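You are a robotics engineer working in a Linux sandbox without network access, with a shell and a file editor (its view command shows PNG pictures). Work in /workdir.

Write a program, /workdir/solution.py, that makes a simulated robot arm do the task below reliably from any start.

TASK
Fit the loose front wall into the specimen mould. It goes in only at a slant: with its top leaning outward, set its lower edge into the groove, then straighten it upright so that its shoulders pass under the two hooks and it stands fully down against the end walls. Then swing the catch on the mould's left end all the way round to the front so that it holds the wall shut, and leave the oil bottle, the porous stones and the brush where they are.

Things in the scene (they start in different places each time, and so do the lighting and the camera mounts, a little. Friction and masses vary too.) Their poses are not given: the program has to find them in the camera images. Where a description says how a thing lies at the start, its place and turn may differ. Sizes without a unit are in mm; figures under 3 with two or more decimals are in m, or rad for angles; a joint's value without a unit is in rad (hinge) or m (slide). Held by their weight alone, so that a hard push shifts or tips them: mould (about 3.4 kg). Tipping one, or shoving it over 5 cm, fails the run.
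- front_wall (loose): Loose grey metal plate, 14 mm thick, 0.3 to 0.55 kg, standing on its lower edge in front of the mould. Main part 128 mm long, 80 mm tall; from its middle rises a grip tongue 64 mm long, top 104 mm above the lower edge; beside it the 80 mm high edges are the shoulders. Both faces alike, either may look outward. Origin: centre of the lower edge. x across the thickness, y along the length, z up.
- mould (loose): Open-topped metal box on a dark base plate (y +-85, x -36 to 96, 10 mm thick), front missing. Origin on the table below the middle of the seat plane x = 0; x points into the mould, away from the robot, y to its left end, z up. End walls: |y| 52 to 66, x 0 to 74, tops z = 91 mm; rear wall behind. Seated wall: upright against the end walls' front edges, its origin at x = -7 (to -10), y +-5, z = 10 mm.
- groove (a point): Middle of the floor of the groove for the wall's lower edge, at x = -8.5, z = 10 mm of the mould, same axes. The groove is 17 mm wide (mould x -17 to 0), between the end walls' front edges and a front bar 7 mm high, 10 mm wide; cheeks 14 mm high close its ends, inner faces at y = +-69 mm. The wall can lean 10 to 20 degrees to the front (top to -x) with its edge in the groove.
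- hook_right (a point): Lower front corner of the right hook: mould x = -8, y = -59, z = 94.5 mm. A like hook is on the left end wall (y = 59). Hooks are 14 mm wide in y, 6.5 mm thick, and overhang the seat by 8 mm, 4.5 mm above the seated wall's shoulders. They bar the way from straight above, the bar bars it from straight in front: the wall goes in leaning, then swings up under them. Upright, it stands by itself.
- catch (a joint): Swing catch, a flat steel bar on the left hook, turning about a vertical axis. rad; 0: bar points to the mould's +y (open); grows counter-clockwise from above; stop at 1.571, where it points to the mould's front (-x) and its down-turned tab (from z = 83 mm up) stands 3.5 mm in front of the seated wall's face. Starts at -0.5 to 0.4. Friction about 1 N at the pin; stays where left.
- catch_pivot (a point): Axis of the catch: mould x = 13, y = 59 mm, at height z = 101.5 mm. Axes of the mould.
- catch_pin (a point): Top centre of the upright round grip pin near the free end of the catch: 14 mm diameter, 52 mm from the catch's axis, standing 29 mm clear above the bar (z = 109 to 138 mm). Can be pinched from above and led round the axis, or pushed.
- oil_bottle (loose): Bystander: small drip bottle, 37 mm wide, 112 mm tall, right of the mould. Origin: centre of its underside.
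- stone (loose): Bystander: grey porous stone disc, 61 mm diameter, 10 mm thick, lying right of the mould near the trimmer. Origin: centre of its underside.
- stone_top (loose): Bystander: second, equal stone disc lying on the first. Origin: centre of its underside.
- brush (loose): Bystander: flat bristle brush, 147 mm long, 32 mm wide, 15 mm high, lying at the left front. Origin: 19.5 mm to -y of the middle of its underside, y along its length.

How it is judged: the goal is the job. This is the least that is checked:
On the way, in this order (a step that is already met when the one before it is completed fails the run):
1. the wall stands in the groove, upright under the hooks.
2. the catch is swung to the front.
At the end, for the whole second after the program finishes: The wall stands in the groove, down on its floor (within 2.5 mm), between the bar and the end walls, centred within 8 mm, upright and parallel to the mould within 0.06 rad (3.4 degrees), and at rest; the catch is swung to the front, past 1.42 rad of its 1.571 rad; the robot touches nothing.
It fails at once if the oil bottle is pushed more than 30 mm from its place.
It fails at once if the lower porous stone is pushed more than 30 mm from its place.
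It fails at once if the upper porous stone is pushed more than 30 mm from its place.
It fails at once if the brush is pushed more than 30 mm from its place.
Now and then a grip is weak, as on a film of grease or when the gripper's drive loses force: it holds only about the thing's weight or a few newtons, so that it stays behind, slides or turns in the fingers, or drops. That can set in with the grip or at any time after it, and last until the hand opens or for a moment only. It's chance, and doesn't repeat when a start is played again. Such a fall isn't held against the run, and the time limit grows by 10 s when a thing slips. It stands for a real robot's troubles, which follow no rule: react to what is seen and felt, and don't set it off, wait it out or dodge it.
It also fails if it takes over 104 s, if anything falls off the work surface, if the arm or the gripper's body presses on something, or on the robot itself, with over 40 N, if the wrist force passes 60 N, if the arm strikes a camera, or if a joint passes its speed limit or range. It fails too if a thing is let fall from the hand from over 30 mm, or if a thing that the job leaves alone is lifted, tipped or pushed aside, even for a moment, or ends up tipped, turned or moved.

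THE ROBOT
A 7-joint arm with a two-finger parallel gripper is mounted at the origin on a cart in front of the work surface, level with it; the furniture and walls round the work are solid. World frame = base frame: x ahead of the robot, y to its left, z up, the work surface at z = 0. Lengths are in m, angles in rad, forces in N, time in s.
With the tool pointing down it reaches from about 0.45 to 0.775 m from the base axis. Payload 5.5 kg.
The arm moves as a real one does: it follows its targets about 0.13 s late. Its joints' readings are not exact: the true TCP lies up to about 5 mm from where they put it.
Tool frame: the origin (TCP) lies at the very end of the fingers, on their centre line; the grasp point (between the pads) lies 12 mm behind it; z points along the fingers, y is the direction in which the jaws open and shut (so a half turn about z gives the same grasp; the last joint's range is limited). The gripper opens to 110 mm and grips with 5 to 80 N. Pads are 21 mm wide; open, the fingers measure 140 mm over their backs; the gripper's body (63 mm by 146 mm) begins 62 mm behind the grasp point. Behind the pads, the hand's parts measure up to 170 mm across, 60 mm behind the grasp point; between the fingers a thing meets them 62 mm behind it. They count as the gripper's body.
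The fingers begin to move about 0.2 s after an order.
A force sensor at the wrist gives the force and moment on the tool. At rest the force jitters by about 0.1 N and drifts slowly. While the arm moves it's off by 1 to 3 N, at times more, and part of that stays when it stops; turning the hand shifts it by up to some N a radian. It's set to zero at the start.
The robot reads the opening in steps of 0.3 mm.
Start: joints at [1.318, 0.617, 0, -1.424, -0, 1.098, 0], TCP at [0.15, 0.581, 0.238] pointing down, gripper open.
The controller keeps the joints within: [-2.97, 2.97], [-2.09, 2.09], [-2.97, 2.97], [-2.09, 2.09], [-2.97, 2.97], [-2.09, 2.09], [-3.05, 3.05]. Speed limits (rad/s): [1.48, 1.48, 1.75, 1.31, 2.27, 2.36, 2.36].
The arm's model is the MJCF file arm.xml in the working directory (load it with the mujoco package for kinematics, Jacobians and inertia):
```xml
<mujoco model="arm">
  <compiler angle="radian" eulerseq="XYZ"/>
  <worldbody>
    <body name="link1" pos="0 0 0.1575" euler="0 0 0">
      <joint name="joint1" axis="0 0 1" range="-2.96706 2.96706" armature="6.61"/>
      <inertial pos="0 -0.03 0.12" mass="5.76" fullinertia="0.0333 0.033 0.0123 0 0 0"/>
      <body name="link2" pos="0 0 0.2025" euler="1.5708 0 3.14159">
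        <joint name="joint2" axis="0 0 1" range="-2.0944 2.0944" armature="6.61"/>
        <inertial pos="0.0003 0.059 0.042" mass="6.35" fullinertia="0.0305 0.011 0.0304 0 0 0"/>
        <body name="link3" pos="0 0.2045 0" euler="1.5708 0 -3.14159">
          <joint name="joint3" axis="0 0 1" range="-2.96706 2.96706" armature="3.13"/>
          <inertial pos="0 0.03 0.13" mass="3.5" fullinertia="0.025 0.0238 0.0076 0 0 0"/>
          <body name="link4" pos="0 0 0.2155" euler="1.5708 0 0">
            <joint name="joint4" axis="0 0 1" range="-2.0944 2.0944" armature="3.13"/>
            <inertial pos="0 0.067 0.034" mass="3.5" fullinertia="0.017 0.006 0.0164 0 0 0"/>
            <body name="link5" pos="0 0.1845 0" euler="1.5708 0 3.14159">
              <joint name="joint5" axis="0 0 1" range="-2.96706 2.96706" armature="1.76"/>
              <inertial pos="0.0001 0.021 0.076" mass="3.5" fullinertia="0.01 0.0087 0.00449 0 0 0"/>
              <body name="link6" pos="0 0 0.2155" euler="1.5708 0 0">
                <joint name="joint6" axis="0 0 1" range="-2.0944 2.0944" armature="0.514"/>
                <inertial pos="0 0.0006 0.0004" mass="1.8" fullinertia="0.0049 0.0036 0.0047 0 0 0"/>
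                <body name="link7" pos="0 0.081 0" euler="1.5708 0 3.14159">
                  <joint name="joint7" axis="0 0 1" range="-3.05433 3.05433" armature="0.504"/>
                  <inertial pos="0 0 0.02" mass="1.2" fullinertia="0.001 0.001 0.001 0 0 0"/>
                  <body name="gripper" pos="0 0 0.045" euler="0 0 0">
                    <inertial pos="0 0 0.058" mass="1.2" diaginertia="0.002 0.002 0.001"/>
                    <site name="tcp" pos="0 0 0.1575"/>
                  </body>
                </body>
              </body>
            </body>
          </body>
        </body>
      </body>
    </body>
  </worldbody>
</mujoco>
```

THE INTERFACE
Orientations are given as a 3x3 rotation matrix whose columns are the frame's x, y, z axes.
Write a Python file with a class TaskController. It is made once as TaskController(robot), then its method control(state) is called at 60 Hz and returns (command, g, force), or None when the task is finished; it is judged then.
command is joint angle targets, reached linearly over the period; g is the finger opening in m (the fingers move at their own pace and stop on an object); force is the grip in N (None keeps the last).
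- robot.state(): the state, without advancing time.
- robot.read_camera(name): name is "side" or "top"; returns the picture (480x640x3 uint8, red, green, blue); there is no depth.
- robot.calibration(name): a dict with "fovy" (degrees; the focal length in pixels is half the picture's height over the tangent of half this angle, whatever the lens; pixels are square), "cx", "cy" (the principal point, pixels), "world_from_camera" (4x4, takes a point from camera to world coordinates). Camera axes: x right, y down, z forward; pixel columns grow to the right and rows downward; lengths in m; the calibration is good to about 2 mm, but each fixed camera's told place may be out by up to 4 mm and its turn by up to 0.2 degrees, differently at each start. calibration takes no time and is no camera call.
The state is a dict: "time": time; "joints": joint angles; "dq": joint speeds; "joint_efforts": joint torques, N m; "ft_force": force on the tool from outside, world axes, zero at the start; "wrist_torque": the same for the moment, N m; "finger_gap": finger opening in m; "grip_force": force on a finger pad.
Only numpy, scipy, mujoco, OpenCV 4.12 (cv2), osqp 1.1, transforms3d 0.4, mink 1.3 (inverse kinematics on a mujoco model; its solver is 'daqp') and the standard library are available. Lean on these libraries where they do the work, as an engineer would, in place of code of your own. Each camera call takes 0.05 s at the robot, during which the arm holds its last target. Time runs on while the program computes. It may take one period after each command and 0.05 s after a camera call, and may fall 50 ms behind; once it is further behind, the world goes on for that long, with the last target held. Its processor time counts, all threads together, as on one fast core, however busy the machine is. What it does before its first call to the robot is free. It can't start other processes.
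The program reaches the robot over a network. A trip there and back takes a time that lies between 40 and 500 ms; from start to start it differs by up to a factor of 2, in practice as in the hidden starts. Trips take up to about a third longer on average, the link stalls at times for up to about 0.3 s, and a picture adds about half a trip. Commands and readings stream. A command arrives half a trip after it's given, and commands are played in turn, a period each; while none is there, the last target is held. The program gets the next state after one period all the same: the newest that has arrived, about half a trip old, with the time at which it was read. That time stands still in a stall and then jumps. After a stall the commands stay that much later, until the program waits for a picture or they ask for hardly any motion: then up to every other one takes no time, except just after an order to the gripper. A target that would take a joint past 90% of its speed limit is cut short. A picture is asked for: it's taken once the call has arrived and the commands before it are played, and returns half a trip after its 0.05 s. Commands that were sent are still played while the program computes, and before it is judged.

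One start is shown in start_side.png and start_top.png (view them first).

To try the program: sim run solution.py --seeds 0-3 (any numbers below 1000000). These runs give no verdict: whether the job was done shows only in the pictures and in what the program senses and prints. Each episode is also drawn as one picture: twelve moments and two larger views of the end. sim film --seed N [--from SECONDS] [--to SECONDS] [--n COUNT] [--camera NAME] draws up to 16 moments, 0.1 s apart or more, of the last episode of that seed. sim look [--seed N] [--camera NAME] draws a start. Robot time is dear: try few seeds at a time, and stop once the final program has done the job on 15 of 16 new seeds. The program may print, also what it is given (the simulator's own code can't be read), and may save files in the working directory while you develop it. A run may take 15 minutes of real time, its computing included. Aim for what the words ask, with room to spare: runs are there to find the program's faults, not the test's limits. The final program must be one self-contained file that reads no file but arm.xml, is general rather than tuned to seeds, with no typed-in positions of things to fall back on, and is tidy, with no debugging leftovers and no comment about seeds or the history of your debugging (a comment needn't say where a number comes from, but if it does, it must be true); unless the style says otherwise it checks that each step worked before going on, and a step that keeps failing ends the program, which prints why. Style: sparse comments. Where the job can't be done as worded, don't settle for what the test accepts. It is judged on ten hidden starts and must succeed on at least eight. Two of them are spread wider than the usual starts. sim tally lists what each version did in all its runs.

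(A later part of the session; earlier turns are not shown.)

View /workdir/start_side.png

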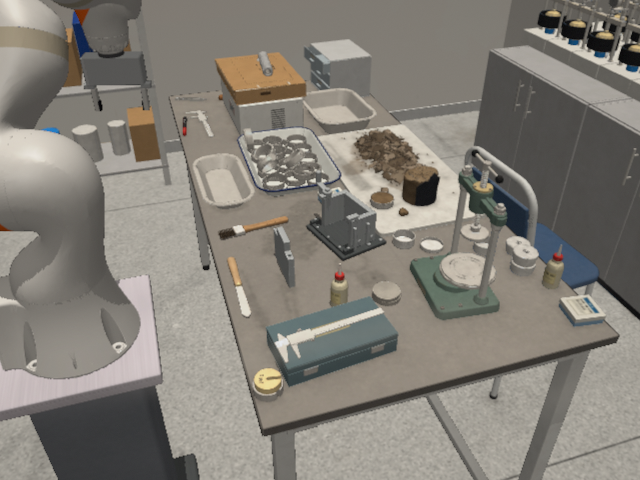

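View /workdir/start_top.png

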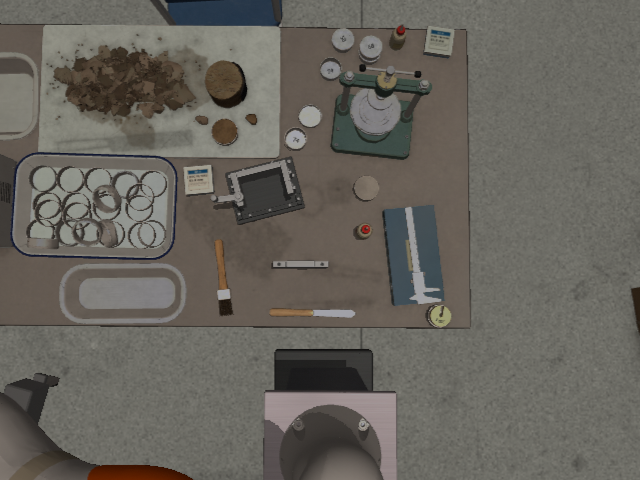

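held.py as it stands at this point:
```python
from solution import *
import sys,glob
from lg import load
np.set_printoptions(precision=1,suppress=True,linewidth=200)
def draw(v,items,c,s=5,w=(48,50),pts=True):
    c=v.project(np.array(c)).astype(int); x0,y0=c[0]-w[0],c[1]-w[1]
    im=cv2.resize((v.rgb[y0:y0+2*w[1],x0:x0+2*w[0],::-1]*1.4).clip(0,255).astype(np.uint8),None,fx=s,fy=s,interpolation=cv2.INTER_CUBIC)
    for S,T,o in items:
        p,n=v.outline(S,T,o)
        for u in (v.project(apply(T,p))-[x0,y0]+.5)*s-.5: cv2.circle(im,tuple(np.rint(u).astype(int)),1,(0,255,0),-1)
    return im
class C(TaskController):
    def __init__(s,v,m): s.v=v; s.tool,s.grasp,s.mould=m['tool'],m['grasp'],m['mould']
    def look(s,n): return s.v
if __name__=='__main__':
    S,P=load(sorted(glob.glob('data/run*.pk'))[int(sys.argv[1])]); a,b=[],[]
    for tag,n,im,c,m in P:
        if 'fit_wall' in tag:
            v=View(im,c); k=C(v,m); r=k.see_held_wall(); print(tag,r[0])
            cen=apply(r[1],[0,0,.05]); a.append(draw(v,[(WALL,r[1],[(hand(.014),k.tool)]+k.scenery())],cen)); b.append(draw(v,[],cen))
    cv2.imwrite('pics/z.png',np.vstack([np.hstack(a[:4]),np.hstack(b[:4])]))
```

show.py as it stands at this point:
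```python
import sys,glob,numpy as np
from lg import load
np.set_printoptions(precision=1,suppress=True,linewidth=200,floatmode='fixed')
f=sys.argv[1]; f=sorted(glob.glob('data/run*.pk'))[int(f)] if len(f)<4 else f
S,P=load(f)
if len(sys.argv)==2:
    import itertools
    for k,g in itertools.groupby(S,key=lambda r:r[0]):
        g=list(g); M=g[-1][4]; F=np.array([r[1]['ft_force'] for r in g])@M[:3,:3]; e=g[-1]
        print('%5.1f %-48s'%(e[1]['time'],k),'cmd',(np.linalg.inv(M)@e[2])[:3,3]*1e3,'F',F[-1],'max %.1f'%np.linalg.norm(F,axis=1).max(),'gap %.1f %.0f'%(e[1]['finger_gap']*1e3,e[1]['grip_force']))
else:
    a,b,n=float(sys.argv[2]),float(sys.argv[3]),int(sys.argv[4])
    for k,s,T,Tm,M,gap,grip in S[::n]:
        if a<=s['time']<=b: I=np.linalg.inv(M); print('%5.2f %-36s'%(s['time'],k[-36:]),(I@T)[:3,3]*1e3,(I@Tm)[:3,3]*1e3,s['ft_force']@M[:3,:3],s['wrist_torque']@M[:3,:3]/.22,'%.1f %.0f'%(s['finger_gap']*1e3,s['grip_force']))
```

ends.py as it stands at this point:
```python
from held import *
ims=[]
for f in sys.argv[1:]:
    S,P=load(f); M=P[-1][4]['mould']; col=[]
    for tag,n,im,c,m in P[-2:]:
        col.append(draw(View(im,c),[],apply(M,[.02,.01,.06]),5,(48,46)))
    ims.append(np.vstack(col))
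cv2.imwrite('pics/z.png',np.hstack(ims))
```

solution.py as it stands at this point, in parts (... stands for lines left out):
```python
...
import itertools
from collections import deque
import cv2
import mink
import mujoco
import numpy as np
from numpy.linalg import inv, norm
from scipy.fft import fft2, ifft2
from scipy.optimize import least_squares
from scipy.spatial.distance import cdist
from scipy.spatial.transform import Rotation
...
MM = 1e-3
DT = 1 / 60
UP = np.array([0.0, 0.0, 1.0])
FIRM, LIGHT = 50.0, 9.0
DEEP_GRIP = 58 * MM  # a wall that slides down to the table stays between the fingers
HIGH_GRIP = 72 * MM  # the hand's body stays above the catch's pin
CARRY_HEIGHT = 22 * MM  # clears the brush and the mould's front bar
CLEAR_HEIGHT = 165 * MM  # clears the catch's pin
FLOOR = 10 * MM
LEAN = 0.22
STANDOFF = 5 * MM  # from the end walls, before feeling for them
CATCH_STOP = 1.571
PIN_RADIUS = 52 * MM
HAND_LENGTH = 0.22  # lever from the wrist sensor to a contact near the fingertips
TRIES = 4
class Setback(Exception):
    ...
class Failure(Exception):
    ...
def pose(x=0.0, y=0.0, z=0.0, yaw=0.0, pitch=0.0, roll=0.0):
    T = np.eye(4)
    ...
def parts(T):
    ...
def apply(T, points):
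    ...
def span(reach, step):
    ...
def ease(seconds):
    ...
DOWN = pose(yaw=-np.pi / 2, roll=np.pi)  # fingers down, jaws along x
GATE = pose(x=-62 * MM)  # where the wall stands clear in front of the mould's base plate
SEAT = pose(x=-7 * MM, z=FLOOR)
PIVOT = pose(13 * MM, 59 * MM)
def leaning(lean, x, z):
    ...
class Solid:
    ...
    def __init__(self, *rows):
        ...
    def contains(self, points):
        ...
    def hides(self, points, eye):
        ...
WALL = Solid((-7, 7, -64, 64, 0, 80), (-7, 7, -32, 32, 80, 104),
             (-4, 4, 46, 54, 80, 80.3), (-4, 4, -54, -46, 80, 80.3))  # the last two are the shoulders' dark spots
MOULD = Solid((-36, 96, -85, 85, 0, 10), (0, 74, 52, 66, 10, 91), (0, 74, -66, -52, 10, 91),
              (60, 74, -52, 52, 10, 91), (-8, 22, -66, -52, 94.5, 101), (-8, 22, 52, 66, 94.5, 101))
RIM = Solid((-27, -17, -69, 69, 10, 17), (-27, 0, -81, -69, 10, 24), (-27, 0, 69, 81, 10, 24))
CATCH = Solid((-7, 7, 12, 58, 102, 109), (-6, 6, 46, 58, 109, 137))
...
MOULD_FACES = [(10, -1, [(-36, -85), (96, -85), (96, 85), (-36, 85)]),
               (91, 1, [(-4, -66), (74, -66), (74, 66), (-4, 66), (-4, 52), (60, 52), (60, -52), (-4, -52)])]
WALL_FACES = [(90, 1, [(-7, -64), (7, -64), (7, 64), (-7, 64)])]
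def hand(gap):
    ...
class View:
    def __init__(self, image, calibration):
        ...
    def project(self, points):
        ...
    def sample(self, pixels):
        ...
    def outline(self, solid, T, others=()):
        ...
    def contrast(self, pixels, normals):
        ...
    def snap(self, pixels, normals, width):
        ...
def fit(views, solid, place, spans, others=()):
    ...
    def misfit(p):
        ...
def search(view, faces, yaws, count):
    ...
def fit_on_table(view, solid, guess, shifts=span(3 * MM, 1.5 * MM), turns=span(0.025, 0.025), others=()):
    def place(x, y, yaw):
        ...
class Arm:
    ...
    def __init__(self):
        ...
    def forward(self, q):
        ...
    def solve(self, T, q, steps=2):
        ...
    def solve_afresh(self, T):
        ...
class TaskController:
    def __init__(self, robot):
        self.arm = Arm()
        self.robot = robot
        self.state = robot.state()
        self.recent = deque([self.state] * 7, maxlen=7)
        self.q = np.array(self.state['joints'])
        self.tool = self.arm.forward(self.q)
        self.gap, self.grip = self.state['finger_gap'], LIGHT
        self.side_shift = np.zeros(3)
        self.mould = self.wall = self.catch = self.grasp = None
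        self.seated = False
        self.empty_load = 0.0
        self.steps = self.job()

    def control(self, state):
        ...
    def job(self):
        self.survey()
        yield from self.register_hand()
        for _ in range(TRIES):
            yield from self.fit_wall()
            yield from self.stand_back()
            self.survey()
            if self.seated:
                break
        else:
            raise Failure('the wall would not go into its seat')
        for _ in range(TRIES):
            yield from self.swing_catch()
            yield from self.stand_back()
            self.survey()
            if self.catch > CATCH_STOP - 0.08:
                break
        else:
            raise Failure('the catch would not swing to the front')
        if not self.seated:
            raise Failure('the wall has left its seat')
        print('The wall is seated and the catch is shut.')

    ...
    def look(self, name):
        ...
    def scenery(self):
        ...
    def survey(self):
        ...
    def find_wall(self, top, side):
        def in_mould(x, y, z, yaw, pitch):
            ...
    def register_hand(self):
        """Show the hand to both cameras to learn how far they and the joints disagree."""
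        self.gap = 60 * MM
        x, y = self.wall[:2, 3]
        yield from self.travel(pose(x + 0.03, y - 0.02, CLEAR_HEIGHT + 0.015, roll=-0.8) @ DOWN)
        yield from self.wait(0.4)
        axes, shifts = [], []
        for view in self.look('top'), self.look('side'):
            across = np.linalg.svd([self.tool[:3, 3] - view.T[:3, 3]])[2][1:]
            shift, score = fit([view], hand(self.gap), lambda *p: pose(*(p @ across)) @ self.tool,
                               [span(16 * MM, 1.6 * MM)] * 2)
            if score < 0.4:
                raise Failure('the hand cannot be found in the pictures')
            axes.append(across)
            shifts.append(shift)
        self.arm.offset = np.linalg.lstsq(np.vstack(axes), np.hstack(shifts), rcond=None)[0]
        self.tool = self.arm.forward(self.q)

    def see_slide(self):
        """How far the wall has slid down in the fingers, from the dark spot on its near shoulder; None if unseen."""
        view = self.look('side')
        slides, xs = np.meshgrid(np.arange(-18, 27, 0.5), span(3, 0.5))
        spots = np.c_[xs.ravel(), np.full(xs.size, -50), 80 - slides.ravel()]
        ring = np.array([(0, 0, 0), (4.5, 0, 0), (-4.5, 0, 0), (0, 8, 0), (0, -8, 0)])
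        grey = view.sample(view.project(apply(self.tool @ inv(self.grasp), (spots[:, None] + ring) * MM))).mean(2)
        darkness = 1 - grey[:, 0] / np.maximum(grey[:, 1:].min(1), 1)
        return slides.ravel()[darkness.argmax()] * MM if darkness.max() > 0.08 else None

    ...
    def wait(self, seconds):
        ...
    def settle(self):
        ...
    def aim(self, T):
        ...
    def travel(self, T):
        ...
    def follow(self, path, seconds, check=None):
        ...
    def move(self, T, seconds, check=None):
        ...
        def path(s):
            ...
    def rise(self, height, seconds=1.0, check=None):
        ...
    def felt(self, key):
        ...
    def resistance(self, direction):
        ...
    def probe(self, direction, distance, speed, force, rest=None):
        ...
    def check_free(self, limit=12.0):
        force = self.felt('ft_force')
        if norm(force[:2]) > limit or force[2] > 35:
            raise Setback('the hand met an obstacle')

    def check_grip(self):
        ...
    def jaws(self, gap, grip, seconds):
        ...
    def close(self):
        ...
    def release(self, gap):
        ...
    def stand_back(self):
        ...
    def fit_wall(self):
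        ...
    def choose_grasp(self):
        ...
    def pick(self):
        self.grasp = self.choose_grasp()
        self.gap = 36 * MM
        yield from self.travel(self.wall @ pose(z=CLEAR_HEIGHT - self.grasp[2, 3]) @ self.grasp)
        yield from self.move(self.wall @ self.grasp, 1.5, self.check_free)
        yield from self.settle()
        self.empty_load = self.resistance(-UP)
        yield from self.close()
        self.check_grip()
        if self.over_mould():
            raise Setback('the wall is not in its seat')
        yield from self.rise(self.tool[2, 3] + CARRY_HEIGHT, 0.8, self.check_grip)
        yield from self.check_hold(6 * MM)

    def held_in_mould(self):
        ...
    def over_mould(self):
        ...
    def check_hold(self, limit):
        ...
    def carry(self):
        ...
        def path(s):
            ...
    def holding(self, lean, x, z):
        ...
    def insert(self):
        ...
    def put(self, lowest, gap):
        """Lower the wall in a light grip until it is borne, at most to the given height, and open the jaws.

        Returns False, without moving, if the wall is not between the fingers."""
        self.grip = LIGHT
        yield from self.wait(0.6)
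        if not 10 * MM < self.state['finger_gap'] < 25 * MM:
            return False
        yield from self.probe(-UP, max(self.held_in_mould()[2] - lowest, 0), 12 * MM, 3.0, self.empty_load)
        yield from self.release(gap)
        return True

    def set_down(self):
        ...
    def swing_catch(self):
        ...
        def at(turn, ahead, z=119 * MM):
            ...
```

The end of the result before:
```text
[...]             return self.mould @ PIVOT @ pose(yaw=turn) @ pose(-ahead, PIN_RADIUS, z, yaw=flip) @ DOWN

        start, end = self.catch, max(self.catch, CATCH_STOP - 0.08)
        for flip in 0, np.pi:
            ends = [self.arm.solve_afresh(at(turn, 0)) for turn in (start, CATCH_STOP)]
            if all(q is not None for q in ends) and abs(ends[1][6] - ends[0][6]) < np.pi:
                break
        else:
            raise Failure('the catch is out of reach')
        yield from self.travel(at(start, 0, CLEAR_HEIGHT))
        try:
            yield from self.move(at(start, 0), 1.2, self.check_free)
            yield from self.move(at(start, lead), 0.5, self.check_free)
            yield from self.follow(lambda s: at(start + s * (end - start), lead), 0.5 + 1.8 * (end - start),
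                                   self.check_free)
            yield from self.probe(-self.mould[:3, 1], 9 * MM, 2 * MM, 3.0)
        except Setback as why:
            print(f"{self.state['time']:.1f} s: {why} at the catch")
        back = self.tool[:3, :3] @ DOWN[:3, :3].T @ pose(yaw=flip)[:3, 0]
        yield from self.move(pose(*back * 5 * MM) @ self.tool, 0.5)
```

```bash
cd /workdir; python - <<'E'
s=open('solution.py').read()
def rep(a,b):
    global s
    assert s.count(a)==1,a
    s=s.replace(a,b)
rep("self.empty_load = 0.0","self.unloaded = np.zeros(3)")
rep("self.empty_load = self.resistance(-UP)","self.unloaded = self.felt('ft_force')")
rep("3.0, self.empty_load)","3.0, self.unloaded[2])")
rep("        force = self.felt('ft_force')\n","        force = self.felt('ft_force') - self.unloaded\n")
a=s.index("        x, y = self.wall[:2, 3]\n"); b=s.index("    def see_slide")
s=s[:a]+'''        x, y = self.wall[:2, 3]
        for dx, dy in (0.03, -0.02), (0.03, -0.07), (0.07, 0.03):
            yield from self.travel(pose(x + dx, y + dy, CLEAR_HEIGHT + 0.015, roll=-0.8) @ DOWN)
            yield from self.wait(0.4)
            axes, shifts, scores = zip(*[self.see_hand(view) for view in (self.look('top'), self.look('side'))])
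            axes, shifts = np.vstack(axes), np.hstack(shifts)
            offset = np.linalg.lstsq(axes, shifts, rcond=None)[0]
            if min(scores) > 0.45 and norm(axes @ offset - shifts) < 2.5 * MM:
                self.arm.offset = offset
                self.tool = self.arm.forward(self.q)
                return
        raise Failure('the hand cannot be found in the pictures')

    def see_hand(self, view):
        """Two axes across the line of sight, the hand's shift along them, and how well it was seen."""
        across = np.linalg.svd([self.tool[:3, 3] - view.T[:3, 3]])[2][1:]
        return across, *fit([view], hand(self.gap), lambda *p: pose(*(p @ across)) @ self.tool,
                            [span(16 * MM, 1.6 * MM)] * 2)

'''+s[b:]
rep("""        print('The wall is seated and the catch is shut.')""","""        x, y, z = parts(inv(self.mould) @ self.wall)[:3] / MM
        print(f'Done: the wall is seen at ({x:.1f}, {y:.1f}, {z:.1f}) mm in the mould, the catch at {self.catch:.2f} rad.')""")
rep("""        print(f'Done: the wall is seen at ({x:.1f}, {y:.1f}, {z:.1f}) mm in the mould, the catch at {self.catch:.2f} rad.')""",
"""        print(f'Done: wall seen at ({x:.1f}, {y:.1f}, {z:.1f}) mm in the mould, catch at {self.catch:.2f} rad.')""")
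open('solution.py','w').write(s)
E
awk 'length>120' solution.py
cat > t11.py <<'E'
from held import *
for f in sorted(glob.glob('data/run*.pk')):
    S,P=load(f); r=[]
    for tag,n,im,c,m in P:
        if 'register' in tag and m['grasp'] is None:
            k=C(None,m); k.gap=.06; r.append(k.see_hand(View(im,c)))
    a,s,sc=zip(*r); a=np.vstack(a); s=np.hstack(s); o=np.linalg.lstsq(a,s,rcond=None)[0]
    print(o*1e3,'res %.2f'%(norm(a@o-s)*1e3),'%.2f %.2f'%sc)
E
OMP_NUM_THREADS=1 python t11.py; sim run solution.py --seeds 2000-2003
```

```text
[-5.  -1.2 -1.3] res 0.39 0.75 0.68
[ 2.5 -1.6 -0.4] res 0.15 0.65 0.64
[-1.3 -5.  -0.8] res 0.75 0.70 0.73
[-3.1  2.  -1.5] res 0.21 0.72 0.68
[ 3.  -1.8 -1.2] res 0.91 0.78 0.69
[-1.2 -4.9 -0.8] res 0.89 0.66 0.73
[-2.6 -2.  -1.5] res 0.38 0.70 0.62
[ 3.  -2.  -1.1] res 0.91 0.79 0.69
[ 2.5 -1.6 -0.4] res 0.14 0.67 0.64
[ 0.7 -3.4 -1.7] res 0.24 0.71 0.69
[ 3.  -2.  -1.1] res 0.91 0.79 0.69
[ 0.8 -2.1 -0.7] res 0.08 0.69 0.73
[-6.4 -3.1 -2.2] res 0.86 0.77 0.61
[ 5.5 -1.1 -2. ] res 0.91 0.76 0.77
[-7.1 -3.  -0.4] res 0.45 0.72 0.65
[-1.9 -4.6 -2.1] res 0.46 0.62 0.57
[ 4.4 -0.3 -1.9] res 0.87 0.69 0.68
[-0.4  1.2 -0.2] res 0.03 0.74 0.71
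seed 2000: ran (44.96 s, 1.12 s of it while the program computed)
  peaks (forces smoothed over 0.04 s; joint_speed as a share of its limit): {'wrist_N': 8.45, 'joint_speed': 0.6}
  printed:
    Done: wall seen at (-8.7, -1.0, 8.9) mm in the mould, catch at 1.57 rad.
seed 2001: ran (48.87 s, 1.38 s of it while the program computed)
  peaks (forces smoothed over 0.04 s; joint_speed as a share of its limit): {'wrist_N': 16.95, 'joint_speed': 0.75}
  printed:
    Done: wall seen at (-7.1, -2.1, 10.6) mm in the mould, catch at 1.58 rad.
seed 2002: ran (46.18 s, 0.88 s of it while the program computed)
  peaks (forces smoothed over 0.04 s; joint_speed as a share of its limit): {'wrist_N': 16.8, 'joint_speed': 0.6}
  printed:
    Done: wall seen at (-7.0, -0.7, 8.5) mm in the mould, catch at 1.57 rad.
seed 2003: ran (49.18 s, 1.72 s of it while the program computed)
  peaks (forces smoothed over 0.04 s; joint_speed as a share of its limit): {'wrist_N': 15.5, 'joint_speed': 0.75}
  printed:
    Done: wall seen at (-7.4, -1.1, 10.3) mm in the mould, catch at 1.57 rad.
seed 2000 drawn, picture: /workdir/pics/film_61_2000.png
seed 2001 drawn, picture: /workdir/pics/film_61_2001.png
seed 2002 drawn, picture: /workdir/pics/film_61_2002.png
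seed 2003 drawn, picture: /workdir/pics/film_61_2003.png
4 run
```

```bash
cd /workdir; sim run solution.py --seeds 2004-2007 | grep -v drawn; sim run solution.py --seeds 2008-2011 | grep -v drawn
```

View /workdir/pics/film_61_2000.png

```text
seed 2004: ran (49.97 s, 1.11 s of it while the program computed)
  peaks (forces smoothed over 0.04 s; joint_speed as a share of its limit): {'wrist_N': 20.27, 'joint_speed': 0.6}
  printed:
    Done: wall seen at (-7.2, -0.5, 10.1) mm in the mould, catch at 1.57 rad.
seed 2005: ran (47.7 s, 0.98 s of it while the program computed)
  peaks (forces smoothed over 0.04 s; joint_speed as a share of its limit): {'wrist_N': 18.07, 'joint_speed': 0.76}
  printed:
    Done: wall seen at (-7.3, -0.6, 10.2) mm in the mould, catch at 1.57 rad.
seed 2006: ran (48.43 s, 1.12 s of it while the program computed)
  peaks (forces smoothed over 0.04 s; joint_speed as a share of its limit): {'wrist_N': 19.72, 'joint_speed': 0.59}
  printed:
    Done: wall seen at (-6.4, 0.6, 9.0) mm in the mould, catch at 1.58 rad.
seed 2007: ran (48.21 s, 0.99 s of it while the program computed)
  peaks (forces smoothed over 0.04 s; joint_speed as a share of its limit): {'wrist_N': 15.46, 'joint_speed': 0.76}
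  printed:
    Done: wall seen at (-6.1, -0.0, 8.9) mm in the mould, catch at 1.58 rad.
4 run
seed 2008: ran (46.69 s, 1.02 s of it while the program computed)
  peaks (forces smoothed over 0.04 s; joint_speed as a share of its limit): {'wrist_N': 12.15, 'joint_speed': 0.76}
  printed:
    Done: wall seen at (-6.1, -0.8, 9.1) mm in the mould, catch at 1.58 rad.
seed 2009: ran (45.13 s, 1.2 s of it while the program computed)
  peaks (forces smoothed over 0.04 s; joint_speed as a share of its limit): {'wrist_N': 11.37, 'joint_speed': 0.6}
  printed:
    Done: wall seen at (-6.8, -0.3, 8.6) mm in the mould, catch at 1.58 rad.
seed 2010: ran (47.48 s, 0.97 s of it while the program computed)
  peaks (forces smoothed over 0.04 s; joint_speed as a share of its limit): {'wrist_N': 14.41, 'joint_speed': 0.73}
  printed:
    Done: wall seen at (-7.2, -0.2, 9.4) mm in the mould, catch at 1.56 rad.
seed 2011: ran (46.38 s, 1.0 s of it while the program computed)
  peaks (forces smoothed over 0.04 s; joint_speed as a share of its limit): {'wrist_N': 14.59, 'joint_speed': 0.68}
  printed:
    Done: wall seen at (-6.7, -1.3, 10.7) mm in the mould, catch at 1.57 rad.
4 run
```

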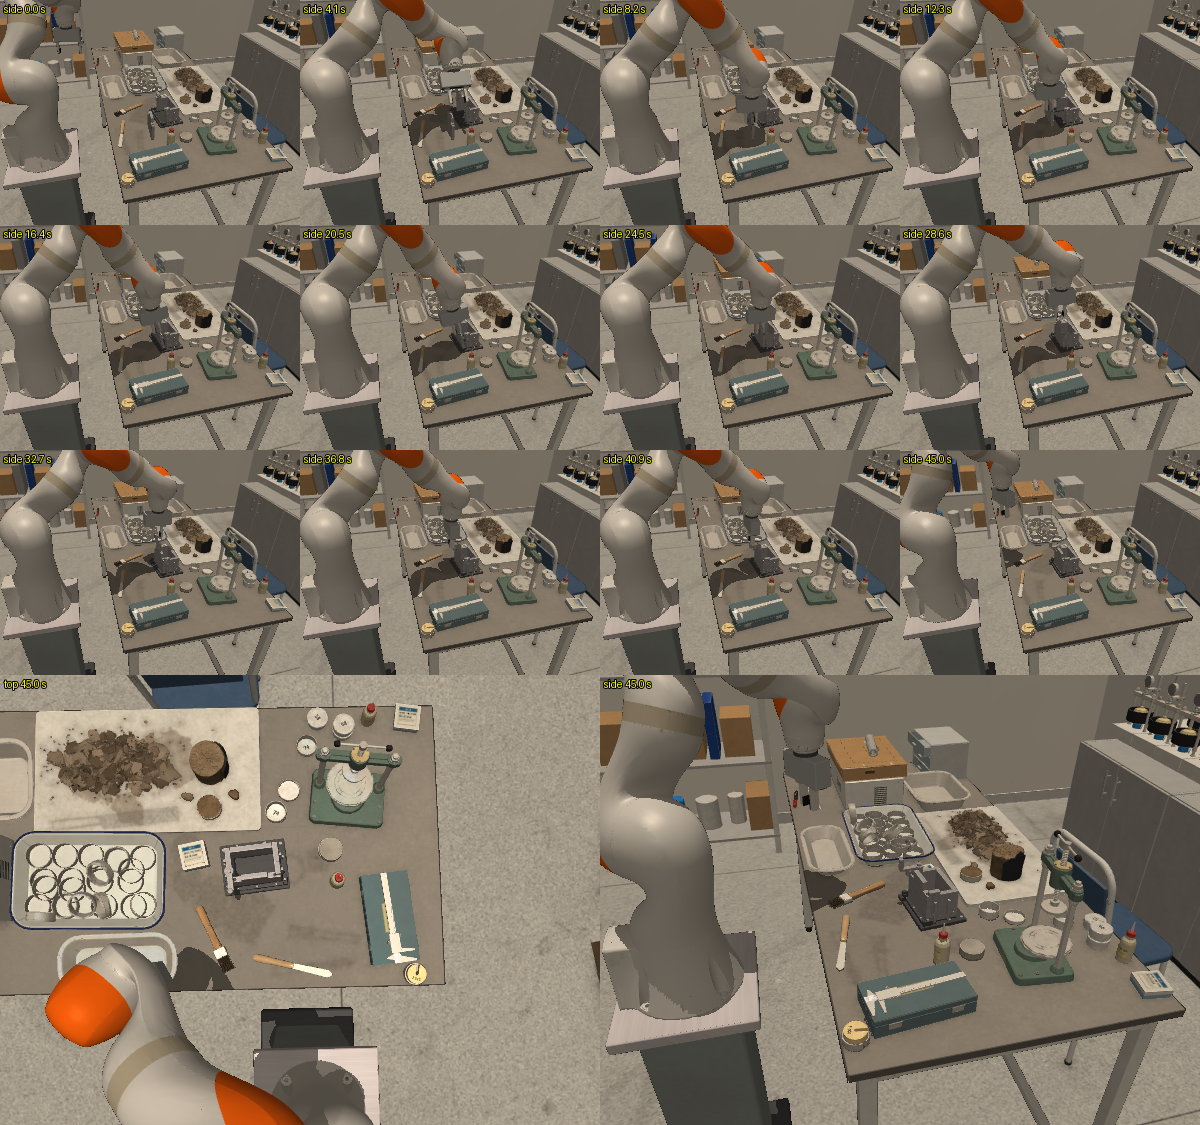

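```bash
cd /workdir; sim run solution.py --seeds 2012-2015 | grep -v drawn; python - <<'E'
import cv2,glob,numpy as np
ims=[]
for s in range(2000,2016):
    im=cv2.imread(glob.glob('pics/film_*_%d.png'%s)[0])
    t=cv2.resize(np.vstack([im[820:985,170:400],im[850:1000,810:1040]]),None,fx=1.6,fy=1.6,interpolation=cv2.INTER_CUBIC)
    cv2.putText(t,str(s),(4,18),0,.6,(0,255,255),2); ims.append(t)
ims+=[ims[0]*0]*2
cv2.imwrite('pics/z.png',np.vstack([np.hstack(ims[i:i+6]) for i in (0,6,12)]))
E
sim tally solution.py
```

View /workdir/pics/z.png

```text
seed 2012: ran (47.61 s, 1.13 s of it while the program computed)
  peaks (forces smoothed over 0.04 s; joint_speed as a share of its limit): {'wrist_N': 17.29, 'joint_speed': 0.6}
  printed:
    Done: wall seen at (-7.0, -1.4, 10.7) mm in the mould, catch at 1.56 rad.
seed 2013: ran (48.78 s, 0.99 s of it while the program computed)
  peaks (forces smoothed over 0.04 s; joint_speed as a share of its limit): {'wrist_N': 16.84, 'joint_speed': 0.75}
  printed:
    Done: wall seen at (-5.9, -0.3, 9.5) mm in the mould, catch at 1.58 rad.
seed 2014: ran (49.01 s, 1.51 s of it while the program computed)
  peaks (forces smoothed over 0.04 s; joint_speed as a share of its limit): {'wrist_N': 17.32, 'joint_speed': 0.6}
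  printed:
    Done: wall seen at (-6.7, -1.0, 9.8) mm in the mould, catch at 1.57 rad.
seed 2015: ran (48.17 s, 1.18 s of it while the program computed)
  peaks (forces smoothed over 0.04 s; joint_speed as a share of its limit): {'wrist_N': 15.01, 'joint_speed': 0.75}
  printed:
    Done: wall seen at (-6.9, -1.4, 9.8) mm in the mould, catch at 1.58 rad.
4 run
versions 1-3: 37 runs
version 4, explore.py: 1 runs, on seeds 4; peak wrist force 31 N, highest fall 0 mm, largest shift of a thing to be left alone 0 mm
version 5, explore2.py: 1 runs, on seeds 12; peak wrist force 3 N, highest fall 0 mm, largest shift of a thing to be left alone 0 mm
version 6, dev.py: 1 runs, on seeds 4; peak wrist force 17 N, highest fall 0 mm, largest shift of a thing to be left alone 0 mm
version 7, dev.py: 4 runs, on seeds 0-3; peak wrist force 21 N, highest fall 1 mm, largest shift of a thing to be left alone 0 mm
version 8, dev.py: 4 runs, on seeds 0,2-3,5; peak wrist force 21 N, highest fall 0 mm, largest shift of a thing to be left alone 0 mm
version 9, i1.py: 1 runs, on seeds 6; peak wrist force 16 N, highest fall 10 mm, largest shift of a thing to be left alone 0 mm
version 10, i2.py: 1 runs, on seeds 0; peak wrist force 30 N, highest fall 0 mm, largest shift of a thing to be left alone 0 mm
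version 11, i3.py: 1 runs, on seeds 7; peak wrist force 14 N, highest fall 0 mm, largest shift of a thing to be left alone 0 mm
version 12, i1.py: 1 runs, on seeds 11; peak wrist force 17 N, highest fall 0 mm, largest shift of a thing to be left alone 0 mm
version 13, i2.py: 1 runs, on seeds 9; peak wrist force 13 N, highest fall 1 mm, largest shift of a thing to be left alone 0 mm
version 14, dev.py: 4 runs, on seeds 110-113; peak wrist force 20 N, highest fall 0 mm, largest shift of a thing to be left alone 0 mm
version 15, solution.py as it stands: 16 runs, on seeds 2000-2015; peak wrist force 20 N, highest fall 0 mm, largest shift of a thing to be left alone 0 mm
```

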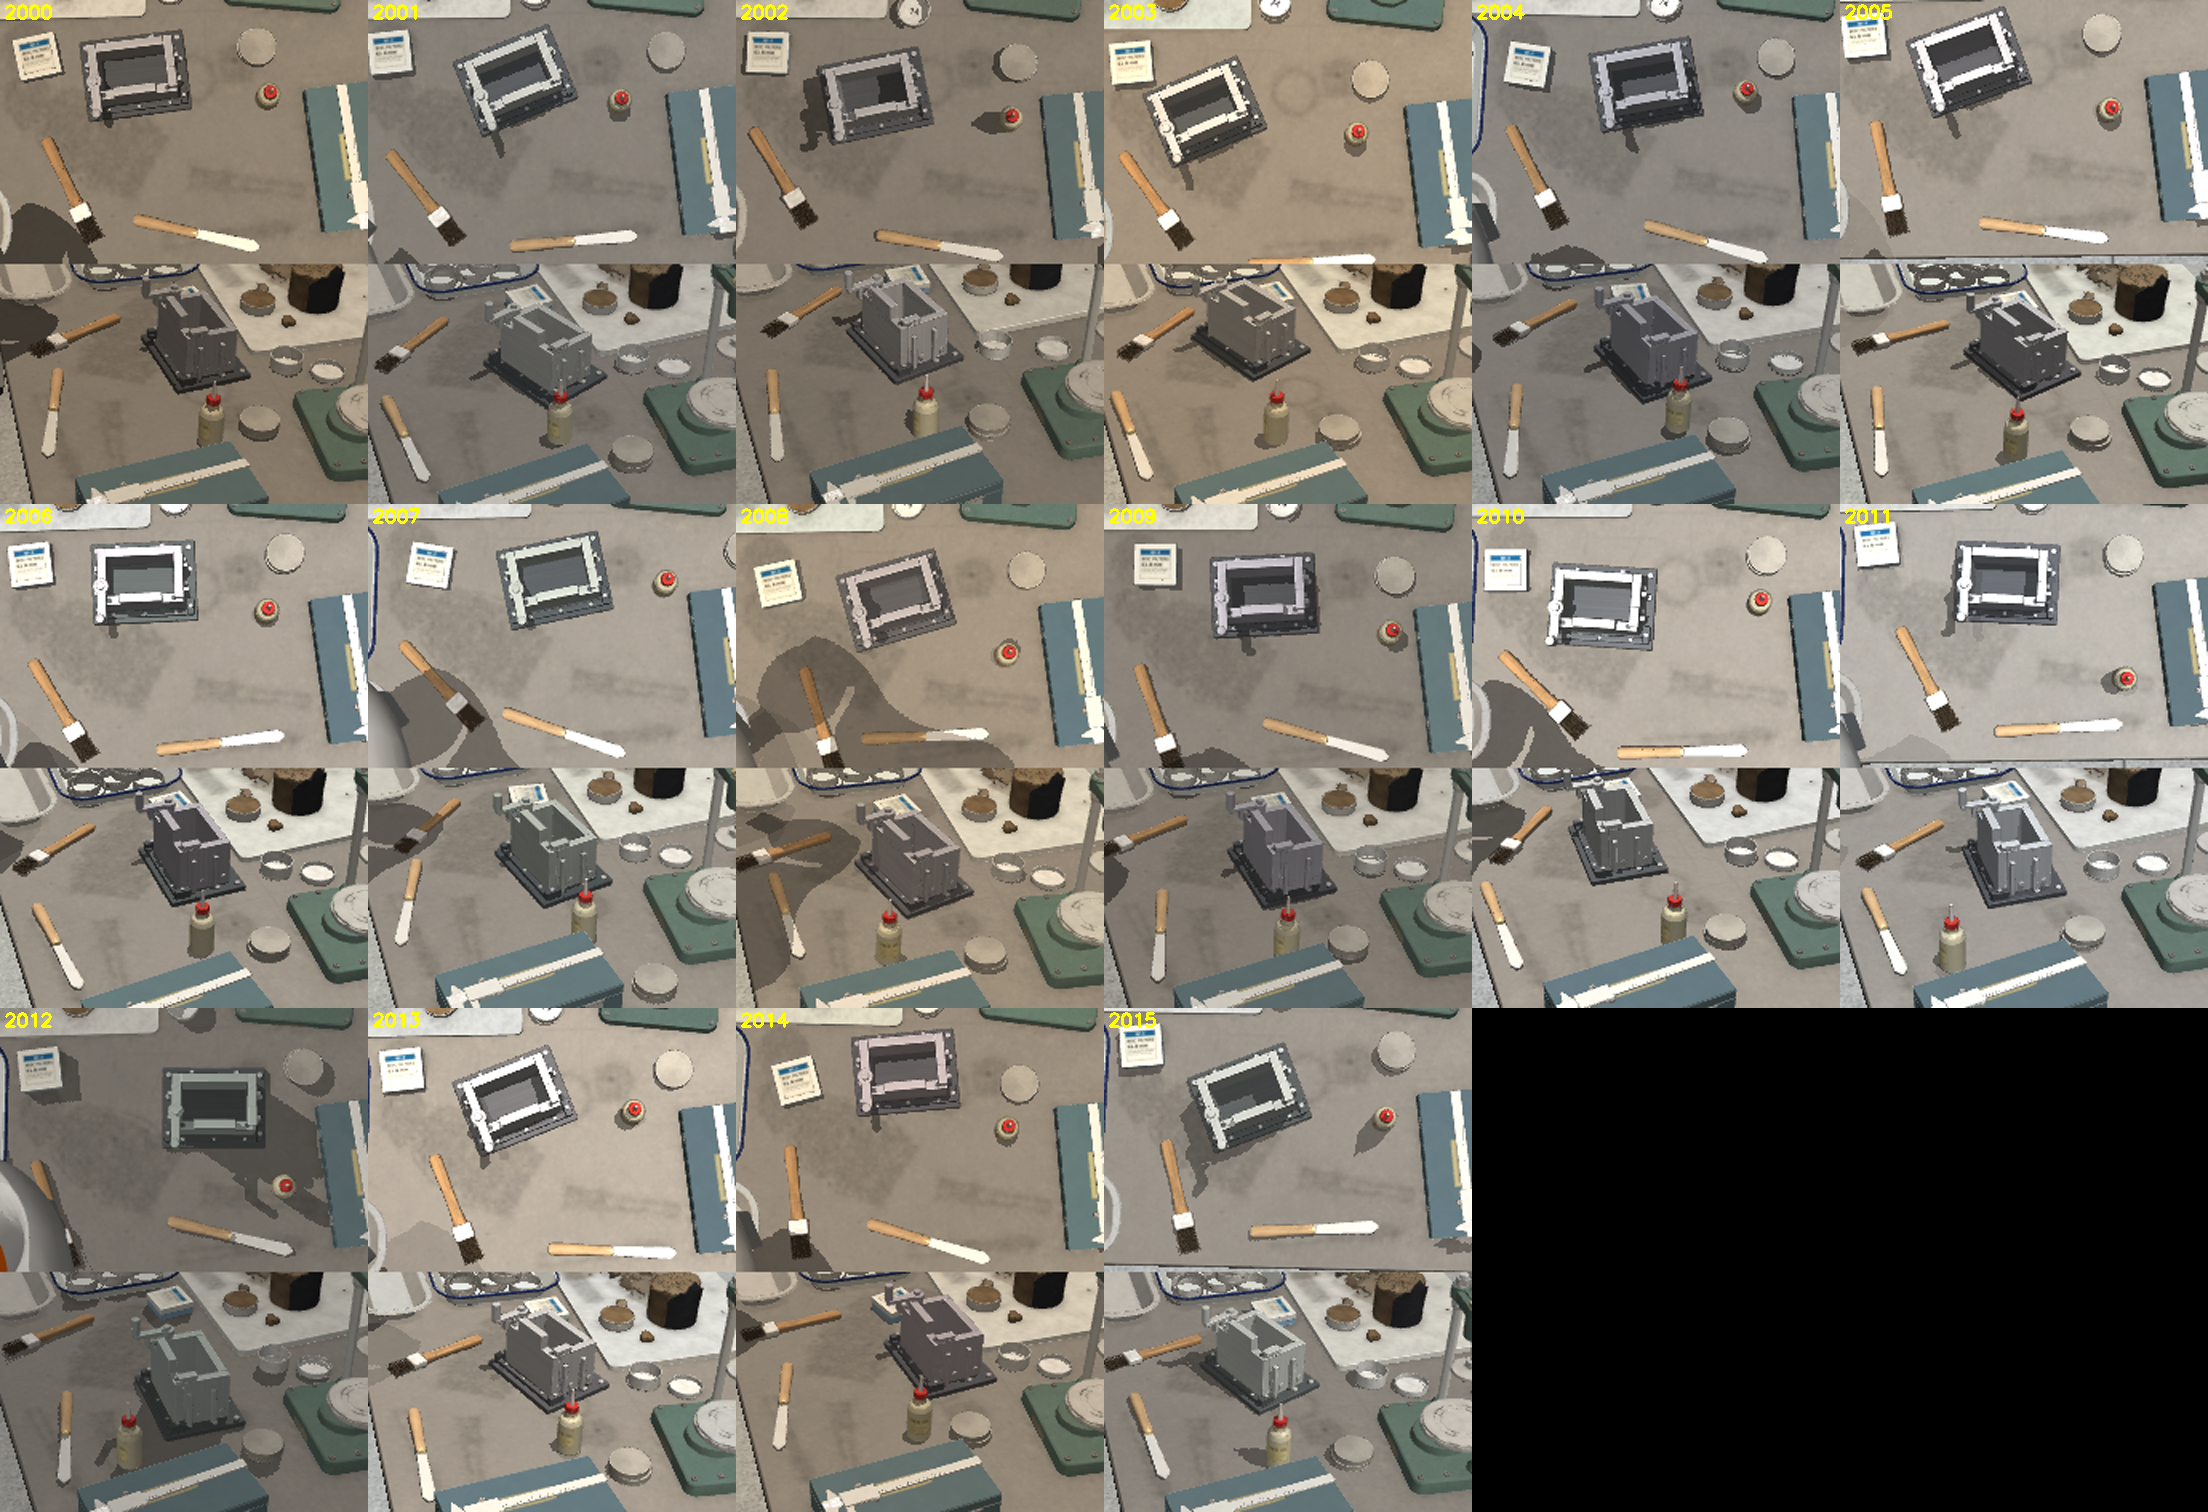

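```bash
cd /workdir; cat > mock.py <<'E'
from solution import *
import pickle
d=pickle.load(open('data/start3.pk','rb'))
class R:
    def state(s): return d['state']
    def read_camera(s,n): return d[n]
    def calibration(s,n): return d['c'+n]
for name in('table','mould'):
    c=TaskController(R()); c.survey(); c.grasp=c.choose_grasp(); c.gap=0.; c.grip=FIRM
    c.tool=pose(z=CARRY_HEIGHT)@c.wall@c.grasp if name=='table' else c.holding(LEAN,-STANDOFF,CARRY_HEIGHT)
    c.q=c.arm.solve_afresh(c.tool); c.steps=c.set_down(); n=0
    while True:
        borne=c.held_in_mould()[2]<(.0115 if c.over_mould() else 0)
        s=dict(d['state'],joints=c.q,finger_gap=max(c.gap,.014),grip_force=c.grip*(c.gap<.014),ft_force=np.array([0,0,15. if borne else -4]))
        if c.control(s) is None: break
        n+=1
    print(name,'%.1f s'%(n/60),np.round(c.held_in_mould()*1e3),c.gap)
E
python mock.py; grep -n "empty_load\|seed\|debug\|pickle\|open(" solution.py; wc -l solution.py; mkdir -p dev && mv data t*.py i?.py j?.py ex*.py o? arm.py vis.py rect.py grab.py lg.py show.py held.py ends.py inject.py dev.py devtail.py mock.py dev/; rm -rf __pycache__; ls; sim tally solution.py | tail -1
```

```text
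table 2.8 s [-100.  -97.   -1. -320.    0.    0.] 0.03
mould 9.7 s [-62.   0.  -1.   0.   0.   0.] 0.03
677 solution.py
arm.xml
dev
pics
solution.py
start_side.png
start_top.png
version 15, solution.py as it stands: 16 runs, on seeds 2000-2015; peak wrist force 20 N, highest fall 0 mm, largest shift of a thing to be left alone 0 mm
```

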